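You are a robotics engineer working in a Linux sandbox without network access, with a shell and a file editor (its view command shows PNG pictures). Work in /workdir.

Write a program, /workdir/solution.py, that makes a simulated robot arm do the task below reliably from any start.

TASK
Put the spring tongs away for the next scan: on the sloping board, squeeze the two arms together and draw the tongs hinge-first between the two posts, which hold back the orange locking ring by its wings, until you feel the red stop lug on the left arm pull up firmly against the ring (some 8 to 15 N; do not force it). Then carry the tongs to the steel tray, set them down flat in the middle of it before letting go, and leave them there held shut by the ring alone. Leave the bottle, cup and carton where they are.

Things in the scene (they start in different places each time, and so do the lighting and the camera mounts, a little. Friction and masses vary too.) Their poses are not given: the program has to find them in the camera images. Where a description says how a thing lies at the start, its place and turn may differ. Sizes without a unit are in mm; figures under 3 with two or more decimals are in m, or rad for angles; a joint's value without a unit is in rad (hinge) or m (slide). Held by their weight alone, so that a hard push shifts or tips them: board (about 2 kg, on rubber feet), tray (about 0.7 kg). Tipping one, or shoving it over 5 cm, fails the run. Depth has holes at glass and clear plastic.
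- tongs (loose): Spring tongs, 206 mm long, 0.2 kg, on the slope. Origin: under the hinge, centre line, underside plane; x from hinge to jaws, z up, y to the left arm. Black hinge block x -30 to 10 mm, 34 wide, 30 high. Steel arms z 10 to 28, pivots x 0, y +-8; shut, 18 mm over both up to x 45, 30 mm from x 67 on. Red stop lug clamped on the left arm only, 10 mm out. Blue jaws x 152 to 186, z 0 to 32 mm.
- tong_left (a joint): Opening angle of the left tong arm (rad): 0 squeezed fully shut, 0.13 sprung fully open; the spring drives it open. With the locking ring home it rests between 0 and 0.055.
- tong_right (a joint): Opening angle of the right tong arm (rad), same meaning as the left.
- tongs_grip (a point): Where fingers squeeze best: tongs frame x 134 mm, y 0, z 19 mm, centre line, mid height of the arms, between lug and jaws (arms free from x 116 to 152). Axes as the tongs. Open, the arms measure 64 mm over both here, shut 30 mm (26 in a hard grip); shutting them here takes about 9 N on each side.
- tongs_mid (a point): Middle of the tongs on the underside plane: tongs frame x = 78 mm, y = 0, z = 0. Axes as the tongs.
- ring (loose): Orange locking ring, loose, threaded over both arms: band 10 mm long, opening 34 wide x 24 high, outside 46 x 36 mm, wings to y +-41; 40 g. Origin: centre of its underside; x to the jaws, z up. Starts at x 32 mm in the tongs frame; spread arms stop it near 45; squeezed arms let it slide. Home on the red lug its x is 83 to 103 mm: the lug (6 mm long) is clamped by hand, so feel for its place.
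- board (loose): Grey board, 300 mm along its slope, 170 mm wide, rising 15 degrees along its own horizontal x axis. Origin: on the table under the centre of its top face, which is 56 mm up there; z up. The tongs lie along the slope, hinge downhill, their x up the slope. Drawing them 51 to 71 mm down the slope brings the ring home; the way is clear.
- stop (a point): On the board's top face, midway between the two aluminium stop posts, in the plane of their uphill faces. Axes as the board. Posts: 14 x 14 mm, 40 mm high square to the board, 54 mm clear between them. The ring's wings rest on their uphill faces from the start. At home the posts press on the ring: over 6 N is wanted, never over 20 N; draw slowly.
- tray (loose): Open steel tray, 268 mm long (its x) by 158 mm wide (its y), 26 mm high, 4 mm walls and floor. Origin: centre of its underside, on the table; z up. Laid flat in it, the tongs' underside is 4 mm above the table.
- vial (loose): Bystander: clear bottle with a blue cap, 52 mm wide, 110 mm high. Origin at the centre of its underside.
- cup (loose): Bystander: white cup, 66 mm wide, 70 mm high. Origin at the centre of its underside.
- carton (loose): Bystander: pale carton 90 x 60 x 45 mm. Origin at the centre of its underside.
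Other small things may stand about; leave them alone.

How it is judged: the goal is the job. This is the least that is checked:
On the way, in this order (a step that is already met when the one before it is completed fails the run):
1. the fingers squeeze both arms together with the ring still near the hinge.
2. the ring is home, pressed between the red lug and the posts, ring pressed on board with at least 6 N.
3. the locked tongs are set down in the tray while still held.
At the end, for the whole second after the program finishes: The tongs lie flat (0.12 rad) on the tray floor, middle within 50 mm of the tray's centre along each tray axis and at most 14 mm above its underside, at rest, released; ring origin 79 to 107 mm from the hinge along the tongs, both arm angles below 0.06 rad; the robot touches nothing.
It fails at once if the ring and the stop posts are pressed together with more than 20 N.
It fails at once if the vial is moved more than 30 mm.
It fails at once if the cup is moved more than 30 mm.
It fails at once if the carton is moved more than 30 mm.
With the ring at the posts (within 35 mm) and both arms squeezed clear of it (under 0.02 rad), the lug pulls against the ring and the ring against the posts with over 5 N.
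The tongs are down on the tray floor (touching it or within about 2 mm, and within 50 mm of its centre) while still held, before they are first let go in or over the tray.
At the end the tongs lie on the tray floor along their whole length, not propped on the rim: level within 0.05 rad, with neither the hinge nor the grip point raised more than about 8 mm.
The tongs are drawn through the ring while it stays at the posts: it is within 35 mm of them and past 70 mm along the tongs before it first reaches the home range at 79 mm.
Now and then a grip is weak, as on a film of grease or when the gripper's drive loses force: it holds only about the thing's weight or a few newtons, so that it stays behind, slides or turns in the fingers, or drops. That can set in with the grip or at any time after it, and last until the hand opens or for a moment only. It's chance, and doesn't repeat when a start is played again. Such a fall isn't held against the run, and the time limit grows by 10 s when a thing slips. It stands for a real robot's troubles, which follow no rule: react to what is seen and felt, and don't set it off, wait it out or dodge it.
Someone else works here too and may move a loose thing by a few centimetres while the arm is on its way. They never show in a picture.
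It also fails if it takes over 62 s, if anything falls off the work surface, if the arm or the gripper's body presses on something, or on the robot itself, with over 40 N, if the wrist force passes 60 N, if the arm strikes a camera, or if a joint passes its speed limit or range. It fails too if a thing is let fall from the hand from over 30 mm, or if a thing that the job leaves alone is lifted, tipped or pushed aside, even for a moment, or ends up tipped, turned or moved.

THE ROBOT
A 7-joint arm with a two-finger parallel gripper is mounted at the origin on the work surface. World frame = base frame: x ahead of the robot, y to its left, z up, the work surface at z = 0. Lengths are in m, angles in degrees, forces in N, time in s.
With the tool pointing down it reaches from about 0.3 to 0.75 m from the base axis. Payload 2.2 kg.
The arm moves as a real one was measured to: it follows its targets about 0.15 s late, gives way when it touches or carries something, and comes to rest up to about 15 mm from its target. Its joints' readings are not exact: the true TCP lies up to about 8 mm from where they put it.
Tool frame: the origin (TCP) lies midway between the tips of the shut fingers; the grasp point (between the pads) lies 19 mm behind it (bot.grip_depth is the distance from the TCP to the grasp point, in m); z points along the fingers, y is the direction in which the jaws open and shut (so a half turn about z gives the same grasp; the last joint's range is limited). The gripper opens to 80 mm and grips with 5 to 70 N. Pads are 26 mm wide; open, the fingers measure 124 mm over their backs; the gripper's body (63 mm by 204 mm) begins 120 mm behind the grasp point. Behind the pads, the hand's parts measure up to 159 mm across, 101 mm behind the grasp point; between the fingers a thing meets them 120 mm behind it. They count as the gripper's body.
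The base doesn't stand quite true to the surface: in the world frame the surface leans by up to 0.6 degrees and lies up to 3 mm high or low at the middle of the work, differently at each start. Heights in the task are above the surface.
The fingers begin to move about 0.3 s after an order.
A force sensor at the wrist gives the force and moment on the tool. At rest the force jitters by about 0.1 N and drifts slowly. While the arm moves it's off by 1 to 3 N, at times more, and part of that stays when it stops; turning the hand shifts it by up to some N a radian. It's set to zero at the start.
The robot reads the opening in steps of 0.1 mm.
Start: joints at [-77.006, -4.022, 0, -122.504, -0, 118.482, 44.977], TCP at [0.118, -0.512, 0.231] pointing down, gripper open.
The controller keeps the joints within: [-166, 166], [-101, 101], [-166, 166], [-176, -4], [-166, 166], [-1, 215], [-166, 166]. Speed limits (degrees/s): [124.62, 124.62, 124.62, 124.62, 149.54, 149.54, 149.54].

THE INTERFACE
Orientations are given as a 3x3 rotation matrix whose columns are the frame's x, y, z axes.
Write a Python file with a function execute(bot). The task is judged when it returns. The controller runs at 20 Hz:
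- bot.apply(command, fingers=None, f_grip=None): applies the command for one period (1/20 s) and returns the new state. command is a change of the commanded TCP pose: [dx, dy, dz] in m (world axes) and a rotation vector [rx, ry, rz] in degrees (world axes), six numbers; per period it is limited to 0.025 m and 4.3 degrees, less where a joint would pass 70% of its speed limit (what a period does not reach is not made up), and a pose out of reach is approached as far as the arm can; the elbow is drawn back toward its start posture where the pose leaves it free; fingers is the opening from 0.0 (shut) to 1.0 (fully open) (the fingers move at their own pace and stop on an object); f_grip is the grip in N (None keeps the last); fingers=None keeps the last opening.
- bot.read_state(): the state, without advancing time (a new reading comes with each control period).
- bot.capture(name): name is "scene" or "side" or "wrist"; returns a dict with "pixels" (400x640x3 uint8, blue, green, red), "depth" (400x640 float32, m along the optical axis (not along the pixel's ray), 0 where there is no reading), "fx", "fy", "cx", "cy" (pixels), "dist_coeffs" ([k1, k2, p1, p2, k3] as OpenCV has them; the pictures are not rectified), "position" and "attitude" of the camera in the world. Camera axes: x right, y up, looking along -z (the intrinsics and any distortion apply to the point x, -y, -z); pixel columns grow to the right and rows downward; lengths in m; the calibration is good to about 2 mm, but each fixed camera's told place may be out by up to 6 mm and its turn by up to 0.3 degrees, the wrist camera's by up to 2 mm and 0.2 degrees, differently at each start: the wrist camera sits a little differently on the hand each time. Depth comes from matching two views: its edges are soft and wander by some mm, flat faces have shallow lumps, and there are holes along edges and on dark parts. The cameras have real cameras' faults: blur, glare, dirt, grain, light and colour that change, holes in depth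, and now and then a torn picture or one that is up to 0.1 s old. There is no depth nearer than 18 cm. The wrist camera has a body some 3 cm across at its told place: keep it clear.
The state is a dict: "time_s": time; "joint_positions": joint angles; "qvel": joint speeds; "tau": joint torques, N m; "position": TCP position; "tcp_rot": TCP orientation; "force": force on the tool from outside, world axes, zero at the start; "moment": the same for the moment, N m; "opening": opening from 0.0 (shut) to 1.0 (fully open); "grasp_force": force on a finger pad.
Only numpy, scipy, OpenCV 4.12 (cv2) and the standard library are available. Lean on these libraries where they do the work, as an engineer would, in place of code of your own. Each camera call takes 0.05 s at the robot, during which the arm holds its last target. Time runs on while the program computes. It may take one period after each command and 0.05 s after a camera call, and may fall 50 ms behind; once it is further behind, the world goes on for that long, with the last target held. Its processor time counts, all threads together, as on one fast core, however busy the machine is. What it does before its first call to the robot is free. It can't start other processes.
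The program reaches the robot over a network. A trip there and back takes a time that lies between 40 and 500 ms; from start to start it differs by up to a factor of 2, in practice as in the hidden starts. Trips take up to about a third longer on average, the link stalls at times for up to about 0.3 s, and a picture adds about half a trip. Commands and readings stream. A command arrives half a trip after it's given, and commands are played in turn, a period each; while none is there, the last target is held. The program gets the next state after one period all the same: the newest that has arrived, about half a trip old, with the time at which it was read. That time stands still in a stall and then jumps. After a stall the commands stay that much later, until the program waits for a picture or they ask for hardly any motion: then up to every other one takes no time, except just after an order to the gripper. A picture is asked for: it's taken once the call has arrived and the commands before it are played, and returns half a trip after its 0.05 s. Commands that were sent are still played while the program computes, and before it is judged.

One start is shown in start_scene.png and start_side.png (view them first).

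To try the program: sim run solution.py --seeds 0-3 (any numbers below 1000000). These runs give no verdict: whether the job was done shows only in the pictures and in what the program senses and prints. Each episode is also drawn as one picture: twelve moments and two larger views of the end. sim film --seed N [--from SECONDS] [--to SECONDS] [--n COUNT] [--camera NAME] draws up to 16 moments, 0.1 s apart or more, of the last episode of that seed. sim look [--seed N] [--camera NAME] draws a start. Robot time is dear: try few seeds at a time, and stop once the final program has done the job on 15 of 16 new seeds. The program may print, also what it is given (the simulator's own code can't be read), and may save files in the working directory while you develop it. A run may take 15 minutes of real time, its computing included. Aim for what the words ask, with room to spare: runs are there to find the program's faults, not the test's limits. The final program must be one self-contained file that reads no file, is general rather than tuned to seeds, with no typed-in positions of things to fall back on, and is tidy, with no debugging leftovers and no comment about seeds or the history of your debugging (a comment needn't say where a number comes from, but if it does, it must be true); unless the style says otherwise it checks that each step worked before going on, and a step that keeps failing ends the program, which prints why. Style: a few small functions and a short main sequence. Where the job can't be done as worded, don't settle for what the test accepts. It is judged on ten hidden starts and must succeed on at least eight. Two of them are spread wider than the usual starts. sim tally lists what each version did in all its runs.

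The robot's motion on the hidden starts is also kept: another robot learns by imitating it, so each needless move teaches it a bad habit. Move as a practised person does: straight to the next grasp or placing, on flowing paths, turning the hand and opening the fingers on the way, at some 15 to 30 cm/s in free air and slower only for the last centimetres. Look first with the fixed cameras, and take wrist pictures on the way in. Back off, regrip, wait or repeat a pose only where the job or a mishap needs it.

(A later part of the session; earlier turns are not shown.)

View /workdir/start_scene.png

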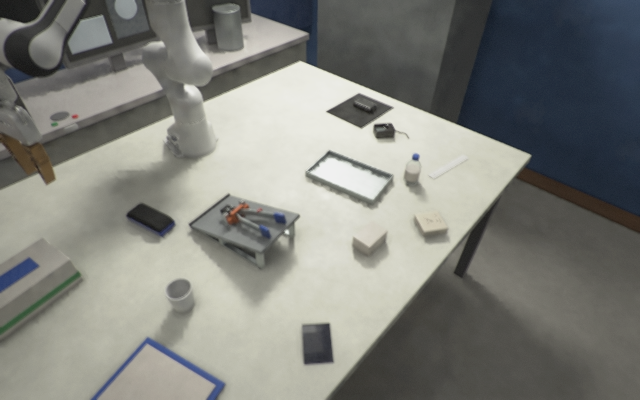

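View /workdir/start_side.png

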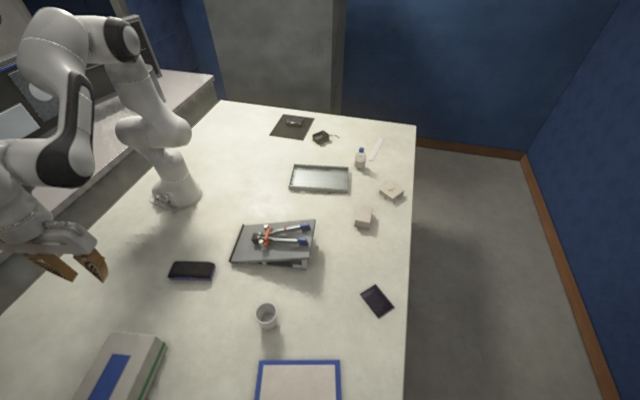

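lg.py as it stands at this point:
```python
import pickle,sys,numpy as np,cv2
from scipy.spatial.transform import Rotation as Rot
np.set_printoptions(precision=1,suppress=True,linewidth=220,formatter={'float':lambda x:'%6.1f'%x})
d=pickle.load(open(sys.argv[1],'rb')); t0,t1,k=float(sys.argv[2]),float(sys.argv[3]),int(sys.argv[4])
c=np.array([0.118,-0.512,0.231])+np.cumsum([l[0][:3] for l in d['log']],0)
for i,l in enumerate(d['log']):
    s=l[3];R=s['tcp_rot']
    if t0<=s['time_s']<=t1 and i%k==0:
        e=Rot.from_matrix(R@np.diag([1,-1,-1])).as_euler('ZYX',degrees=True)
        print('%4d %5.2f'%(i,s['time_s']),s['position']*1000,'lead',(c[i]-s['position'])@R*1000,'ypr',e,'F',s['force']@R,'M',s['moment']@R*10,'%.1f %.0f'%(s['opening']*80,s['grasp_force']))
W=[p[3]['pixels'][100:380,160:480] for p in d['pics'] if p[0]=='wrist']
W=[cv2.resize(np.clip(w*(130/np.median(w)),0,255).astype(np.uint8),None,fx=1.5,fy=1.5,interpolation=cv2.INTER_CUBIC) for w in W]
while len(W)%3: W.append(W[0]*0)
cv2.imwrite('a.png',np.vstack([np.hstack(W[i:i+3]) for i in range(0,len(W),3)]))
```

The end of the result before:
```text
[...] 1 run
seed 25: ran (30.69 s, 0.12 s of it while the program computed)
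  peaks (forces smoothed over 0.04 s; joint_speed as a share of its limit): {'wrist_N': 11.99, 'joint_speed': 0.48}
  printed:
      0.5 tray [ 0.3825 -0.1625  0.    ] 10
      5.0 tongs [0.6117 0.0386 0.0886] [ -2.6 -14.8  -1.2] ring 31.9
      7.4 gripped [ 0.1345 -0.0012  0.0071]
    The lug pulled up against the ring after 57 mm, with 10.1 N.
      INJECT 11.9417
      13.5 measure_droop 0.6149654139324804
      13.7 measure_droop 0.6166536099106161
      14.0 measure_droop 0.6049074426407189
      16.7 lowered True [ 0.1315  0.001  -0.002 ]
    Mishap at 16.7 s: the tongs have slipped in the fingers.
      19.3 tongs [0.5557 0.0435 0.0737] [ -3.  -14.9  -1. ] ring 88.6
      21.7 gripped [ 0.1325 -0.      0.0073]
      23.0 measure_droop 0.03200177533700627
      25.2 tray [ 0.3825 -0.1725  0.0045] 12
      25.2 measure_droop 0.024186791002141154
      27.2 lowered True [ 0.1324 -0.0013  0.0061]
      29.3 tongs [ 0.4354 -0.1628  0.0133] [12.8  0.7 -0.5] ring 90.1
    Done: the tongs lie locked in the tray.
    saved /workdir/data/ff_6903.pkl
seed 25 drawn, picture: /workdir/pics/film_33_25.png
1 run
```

```bash
cd /workdir; python3 lg.py data/fd_5545.pkl 13 17 2;python3 lg.py data/fd_5545.pkl 28 36 4; sim film --seed 23 --from 13 --to 16 --n 12 --camera side
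```

View /workdir/a.png

```text
 244 13.12 [ 622.5  166.2  133.4] lead [  -3.0   -4.0   -4.6] ypr [ -12.9   -1.2    0.1] F [  -3.1   -2.3    2.9] M [  -0.7    1.2   -1.2] 24.5 40
 246 13.22 [ 622.7  166.7  131.2] lead [  -3.1   -3.3   -7.2] ypr [ -12.9   -1.1    0.1] F [  -3.3   -1.8    2.5] M [  -0.7    1.4   -1.1] 24.5 40
 248 13.30 [ 623.0  166.8  131.0] lead [  -3.7   -1.6   -9.8] ypr [ -12.9   -1.1    0.1] F [  -3.1   -2.0    0.9] M [   0.2   -1.3   -0.6] 38.4 0
 250 13.41 [ 622.7  167.1  132.1] lead [  -5.1    5.2  -12.7] ypr [ -12.9   -0.9    0.1] F [  -3.9   -1.3    1.7] M [  -0.6   -3.2   -1.1] 34.8 5
 252 13.52 [ 622.5  166.7  132.9] lead [  -8.8   19.2  -15.8] ypr [ -12.9   -0.8    0.1] F [  -3.7   -1.7    1.9] M [   0.0   -2.6   -1.1] 29.8 8
 254 13.62 [ 622.9  163.7  134.3] lead [ -15.5   37.7  -16.5] ypr [ -12.9   -0.7    0.0] F [  -3.3   -2.7    3.7] M [   1.4   -0.3   -0.9] 24.0 40
 256 13.72 [ 622.7  154.9  138.0] lead [ -23.9   53.7  -13.5] ypr [ -13.1   -0.5    0.3] F [  -1.9  -10.4    3.9] M [  30.7    1.3    3.9] 23.8 40
 258 13.82 [ 618.1  149.1  142.9] lead [ -26.7   72.3  -10.0] ypr [ -13.7   -0.0    1.6] F [  -1.0  -17.5    3.2] M [  52.1    6.6    5.7] 23.8 40
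 260 13.92 [ 611.2  138.6  146.9] lead [ -28.5   85.8   -7.6] ypr [ -14.0    0.2    2.4] F [  -1.6  -18.9    0.4] M [  60.6    5.7    5.9] 24.0 41
 262 14.02 [ 601.4  119.2  150.3] lead [ -29.6   90.0   -5.3] ypr [ -14.1    0.2    3.0] F [  -0.5  -20.8    0.1] M [  64.6    6.5    6.2] 24.6 42
 264 14.11 [ 590.1   95.7  152.2] lead [ -30.6   89.7   -3.5] ypr [ -14.1    0.1    3.1] F [  -0.6  -20.1   -0.7] M [  66.6    6.2    5.6] 25.3 42
 266 14.20 [ 578.0   72.0  154.0] lead [ -31.0   88.7   -1.5] ypr [ -13.9    0.1    3.1] F [  -0.9  -19.1   -4.1] M [  65.9    5.9    4.8] 26.0 43
 268 14.31 [ 564.6   48.6  156.8] lead [ -29.2   85.0    3.0] ypr [ -13.9   -0.1    3.5] F [  -1.2  -15.9   -2.3] M [  43.6    6.9    9.2] 27.9 43
 270 14.41 [ 542.2    9.4  150.9] lead [ -21.5   56.6    7.4] ypr [ -13.0    0.6    1.7] F [  -1.6   -0.0    0.2] M [  -1.7    3.2   -1.0] 24.0 39
 272 14.52 [ 524.2  -23.5  144.7] lead [ -12.8   28.1   12.2] ypr [ -13.8    1.0    1.5] F [  -1.9   -4.8   -0.1] M [  21.8    1.6    6.3] 24.6 42
 274 14.60 [ 513.3  -35.6  141.0] lead [  -5.5   15.8   18.1] ypr [ -13.3    1.3    1.5] F [  -3.9   -2.0   -0.6] M [   0.9   -1.6   -0.1] 24.3 39
 276 14.72 [ 507.0  -43.1  133.6] lead [  -1.3    7.0   16.1] ypr [ -13.0    0.9    1.5] F [  -1.2   -5.8   -2.6] M [  19.3    4.3    5.0] 24.6 41
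 278 14.82 [ 506.6  -42.8  128.3] lead [  -1.1    7.2   12.1] ypr [ -13.0    0.3    1.5] F [  -0.5   -6.8   -3.2] M [  20.8    3.9    5.1] 24.6 41
 280 14.93 [ 506.0  -42.2  122.8] lead [  -0.4    7.5    6.6] ypr [ -12.9    0.0    1.5] F [  -0.7   -7.0   -3.3] M [  20.9    3.7    5.4] 24.6 41
 282 15.50 [ 507.0  -41.5  119.6] lead [  -1.2    8.3    3.5] ypr [ -12.8   -0.1    1.5] F [  -0.7   -7.1   -3.0] M [  19.9    3.2    5.2] 24.6 40
 284 15.60 [ 507.0  -41.5  119.6] lead [  -1.3    8.5    4.7] ypr [ -12.8   -0.1    1.5] F [  -0.8   -7.0   -3.2] M [  19.9    3.2    5.2] 24.6 40
 286 15.70 [ 507.0  -41.5  119.6] lead [  -1.6    9.7   10.5] ypr [ -12.8   -0.1    1.5] F [  -0.8   -6.9   -3.0] M [  19.8    3.3    5.2] 24.6 40
 288 15.81 [ 507.0  -41.5  119.4] lead [  -2.2   11.8   20.9] ypr [ -12.8   -0.1    1.5] F [  -0.6   -7.5   -3.6] M [  20.0    4.3    5.2] 24.6 40
 290 15.90 [ 507.3  -42.0  117.2] lead [  -3.3   13.8   30.4] ypr [ -12.8   -0.3    1.5] F [   0.0   -7.3   -5.3] M [  21.4    6.0    5.7] 24.6 41
 292 16.00 [ 506.6  -42.9  109.3] lead [  -3.5   14.9   34.3] ypr [ -12.7   -0.4    1.4] F [  -0.1   -8.0   -4.4] M [  24.4    6.3    7.0] 24.7 41
 294 16.10 [ 505.0  -43.7   96.7] lead [  -2.8   15.6   33.5] ypr [ -12.4   -0.3    1.2] F [   0.3   -7.3   -3.9] M [  21.3    5.4    6.5] 24.7 41
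 296 16.21 [ 501.7  -46.0   80.7] lead [  -0.3   14.4   28.5] ypr [ -11.9    0.1    0.9] F [  -1.4   -6.7   -1.4] M [  15.8    1.8    5.2] 24.6 40
 298 16.30 [ 497.8  -49.0   67.3] lead [   3.8   11.2   25.0] ypr [ -11.2    0.6    0.6] F [  -2.3   -4.8    0.2] M [   8.7   -0.9    3.2] 24.3 39
 300 16.40 [ 494.7  -53.6   54.6] lead [   7.7    5.2   21.3] ypr [ -10.3    0.9    0.1] F [  -2.9   -3.0   -0.2] M [   5.4   -0.9    2.0] 24.0 39
 302 16.50 [ 494.9  -55.8   44.9] lead [   8.4    1.5   20.4] ypr [  -9.9    0.9   -0.1] F [  -2.3   -3.8   -1.7] M [   8.1   -1.7    2.4] 23.9 40
 304 16.60 [ 496.3  -54.6   37.1] lead [   7.3    2.5   19.4] ypr [  -9.6    0.7   -0.1] F [  -3.3   -4.7   -2.2] M [   7.9   -3.2    2.0] 23.9 40
 306 16.69 [ 497.1  -54.3   33.0] lead [   6.6    3.0   17.6] ypr [  -9.5    0.6   -0.2] F [ -12.1   -2.4  -19.1] M [   3.2  -31.8    3.0] 23.6 40
 308 16.81 [ 496.9  -54.4   33.0] lead [   6.8    2.9   16.9] ypr [  -9.5    0.6   -0.2] F [  -8.6   -2.5  -19.8] M [   3.7  -21.1    3.2] 23.6 40
 310 16.90 [ 496.9  -54.4   32.9] lead [   6.6    3.0   13.5] ypr [  -9.5    0.6   -0.1] F [  -9.5   -2.7  -21.4] M [   4.1  -22.6    3.2] 23.6 40
 312 17.00 [ 496.9  -54.4   32.9] lead [   6.1    3.2    5.0] ypr [  -9.5    0.6   -0.1] F [  -9.5   -2.9  -21.5] M [   4.0  -22.8    3.0] 23.6 40
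 508 28.02 [ 514.2  -76.5   99.9] lead [   2.4  -11.9  -43.5] ypr [   8.2    1.2   -0.6] F [  -2.7   -2.4    3.8] M [  -1.1    2.4   -1.3] 24.9 39
 512 28.23 [ 520.6  -69.7  134.8] lead [  29.0  -35.0  -16.3] ypr [   8.8    0.3   -0.8] F [  -3.0   -1.9    1.5] M [  -2.5    0.5   -1.4] 24.9 39
 516 28.42 [ 536.1  -39.4  148.3] lead [  47.4  -42.6   -4.2] ypr [   7.4   -1.2   -1.0] F [  -3.8   -1.6    2.1] M [  -1.7    0.4   -1.3] 24.9 39
 520 28.63 [ 563.6   10.5  152.0] lead [  50.1  -34.9   -0.7] ypr [   3.8   -3.2   -0.8] F [  -3.8   -2.4    2.5] M [   0.2    0.0   -1.2] 24.9 39
 524 28.82 [ 595.3   46.7  152.4] lead [  50.1  -41.1   -0.6] ypr [   0.5   -5.8   -1.1] F [  -4.0   -1.9    1.7] M [  -0.8   -0.8   -1.4] 24.9 39
 528 29.02 [ 627.8   85.6  154.2] lead [  47.3  -43.1    0.8] ypr [  -3.0   -8.6   -1.4] F [  -3.4   -2.5    1.9] M [  -0.1   -2.1   -1.1] 24.9 39
 532 29.23 [ 659.9  126.7  156.2] lead [  32.7  -24.2    1.6] ypr [  -6.4  -11.4   -1.5] F [  -3.6   -2.8    1.7] M [   0.9   -3.0   -1.1] 24.9 39
 536 29.43 [ 682.3  150.8  155.0] lead [  15.6   -0.9   -2.2] ypr [  -8.8  -13.1   -1.3] F [  -2.9   -3.7    1.8] M [   2.1   -3.4   -1.0] 24.9 39
 540 29.63 [ 691.4  151.9  153.4] lead [   7.5    1.5   -5.5] ypr [  -9.7  -13.6   -1.4] F [  -3.1   -1.9    2.6] M [  -0.1   -4.0   -1.1] 24.9 39
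 544 29.82 [ 692.5  149.9  154.2] lead [  13.5   -1.0    3.1] ypr [  -9.8  -13.8   -1.5] F [  -3.2   -1.9    2.0] M [  -0.3   -4.5   -1.2] 24.9 39
 548 30.03 [ 694.1  148.7  151.4] lead [  18.8   -2.6   17.4] ypr [ -10.6  -14.1   -1.8] F [  -3.8   -1.5    0.9] M [  -0.0   -5.4   -1.3] 24.9 39
 552 30.23 [ 703.2  145.8  136.4] lead [  14.0   -4.8   18.2] ypr [ -11.5  -15.0   -1.9] F [  -3.7   -1.6    1.6] M [   0.1   -4.6   -1.1] 24.9 39
 556 30.43 [ 709.9  145.5  116.7] lead [  14.1   -3.4    6.9] ypr [ -11.6  -15.1   -1.8] F [  -3.8   -2.0    1.8] M [   0.3   -5.3   -1.3] 24.9 39
 560 30.62 [ 715.6  145.1  106.4] lead [  10.7   -2.1   -0.2] ypr [ -11.7  -15.4   -1.8] F [  -3.4   -2.0    1.9] M [   0.5   -6.4   -1.4] 24.9 39
 564 30.83 [ 716.6  144.9  104.8] lead [  10.2   -2.1    2.4] ypr [ -11.6  -15.5   -1.9] F [  -3.6   -1.9   -0.1] M [   1.4   -7.1   -0.8] 24.9 39
 568 31.02 [ 716.9  144.7  104.1] lead [   9.7   -2.1   -7.4] ypr [ -11.6  -15.5   -2.0] F [  -5.0   -1.5   -4.8] M [   0.2  -13.3   -0.7] 24.9 39
 572 31.22 [ 717.5  145.2  104.7] lead [   3.5   -1.6   -6.9] ypr [ -11.5  -15.6   -2.0] F [  -4.3   -1.8    0.1] M [  -0.1   -9.9   -1.5] 24.9 39
 576 31.42 [ 718.0  145.8  105.5] lead [  -5.0   -0.8   -6.6] ypr [ -11.4  -15.8   -2.1] F [  -2.9   -1.2    0.2] M [  -0.8   -5.7   -1.8] 24.9 39
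 580 31.63 [ 715.8  148.0  103.8] lead [  -9.6    1.0   -8.1] ypr [ -11.3  -15.8   -2.2] F [  -1.4   -0.4   -2.1] M [  -2.6   -2.1   -1.8] 24.9 39
 584 31.82 [ 710.0  149.8  102.2] lead [ -10.4    2.3   -8.5] ypr [ -11.4  -15.8   -2.0] F [  -2.3   -2.0   -0.5] M [   0.3   -5.0   -1.1] 24.9 39
 588 32.02 [ 702.6  150.8  100.7] lead [ -10.6    2.1   -8.3] ypr [ -11.5  -15.8   -1.9] F [  -2.7   -2.1   -0.0] M [   0.6   -4.6   -1.1] 24.9 39
 592 32.22 [ 695.1  152.0   98.6] lead [ -10.7    1.7   -8.5] ypr [ -11.5  -15.7   -1.8] F [  -3.3   -2.2    0.3] M [   0.2   -4.5   -1.3] 24.9 39
 596 32.42 [ 686.8  153.9   96.3] lead [  -9.8    2.3   -8.8] ypr [ -11.6  -15.6   -1.7] F [  -3.0   -1.9    0.8] M [  -0.0   -4.5   -1.3] 24.9 39
 600 32.62 [ 678.8  155.8   94.1] lead [  -9.1    2.9   -8.8] ypr [ -11.7  -15.4   -1.6] F [  -2.6   -1.4    0.3] M [   0.1   -4.6   -1.2] 24.9 39
 604 32.82 [ 671.3  157.2   92.0] lead [  -9.1    3.0   -9.0] ypr [ -11.8  -15.4   -1.5] F [  -2.9   -1.0    0.4] M [   0.3   -4.6   -1.2] 24.9 39
 608 33.03 [ 663.0  158.5   89.9] lead [  -7.4    2.8   -9.0] ypr [ -11.8  -15.4   -1.5] F [  -2.9   -1.8    0.5] M [   0.5   -4.7   -1.1] 24.9 39
 612 33.22 [ 656.3  159.8   88.2] lead [  -4.3    2.8   -8.8] ypr [ -11.7  -15.4   -1.5] F [  -2.6   -2.2    0.7] M [   0.7   -4.9   -1.0] 24.9 39
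 616 33.42 [ 651.3  160.3   87.3] lead [  -2.9    2.3   -8.3] ypr [ -11.7  -15.4   -1.5] F [  -3.0   -2.2    0.8] M [   0.8   -5.1   -0.9] 24.9 39
 620 33.62 [ 647.8  160.5   86.2] lead [  -2.9    1.7   -8.5] ypr [ -11.7  -15.4   -1.5] F [  -3.0   -1.7    1.1] M [   0.3   -4.9   -0.9] 24.9 39
 624 33.83 [ 644.5  161.2   85.2] lead [  -3.0    1.8   -8.5] ypr [ -11.7  -15.4   -1.6] F [  -2.9   -1.7    1.2] M [   0.2   -5.0   -1.1] 24.9 39
 628 34.02 [ 641.2  161.8   84.3] lead [  -3.1    1.7   -8.4] ypr [ -11.6  -15.4   -1.6] F [  -2.8   -1.7    0.7] M [   0.4   -5.0   -1.0] 24.9 39
 632 34.23 [ 637.6  162.4   83.3] lead [  -2.9    1.7   -8.4] ypr [ -11.6  -15.4   -1.6] F [  -2.9   -2.0    1.0] M [   0.3   -4.9   -1.1] 24.9 39
 636 34.42 [ 634.3  163.0   82.4] lead [  -2.9    1.6   -8.4] ypr [ -11.6  -15.5   -1.6] F [  -2.6   -1.9    0.8] M [   0.3   -4.9   -1.1] 24.9 39
 640 34.62 [ 630.8  163.7   81.4] lead [  -2.9    1.5   -8.4] ypr [ -11.6  -15.5   -1.6] F [  -2.8   -1.7    0.5] M [   0.4   -4.9   -1.1] 24.9 39
 644 34.83 [ 627.4  164.3   80.4] lead [  -2.9    1.5   -8.4] ypr [ -11.6  -15.5   -1.7] F [  -2.9   -1.6    0.3] M [   0.4   -4.9   -1.0] 24.9 39
 648 35.01 [ 624.3  164.9   79.6] lead [  -3.2    1.4   -8.4] ypr [ -11.6  -15.5   -1.7] F [  -2.1   -1.7    1.1] M [   0.4   -5.0   -0.9] 24.9 39
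 652 35.23 [ 620.6  165.6   78.5] lead [  -2.8    1.4   -8.4] ypr [ -11.6  -15.5   -1.7] F [  -3.1   -1.5    0.5] M [   0.4   -4.9   -1.2] 24.9 39
 656 35.43 [ 617.2  166.2   77.6] lead [   9.4    1.9   -5.8] ypr [ -11.6  -15.5   -1.7] F [  -3.4   -1.8    0.9] M [   0.3   -5.2   -1.2] 24.9 39
 660 35.63 [ 617.7  164.9   78.2] lead [  13.0    1.0   -4.0] ypr [ -11.8  -15.6   -1.7] F [  -5.2   -2.0    1.8] M [  -0.0   -9.1   -1.6] 26.0 30
 664 35.83 [ 623.8  162.9   82.5] lead [   5.8    0.2   -1.6] ypr [ -12.2  -16.1   -1.5] F [  -3.0   -1.4    0.3] M [   0.3   -7.7   -1.2] 42.3 6
picture: /workdir/pics/part_1_23.png
```

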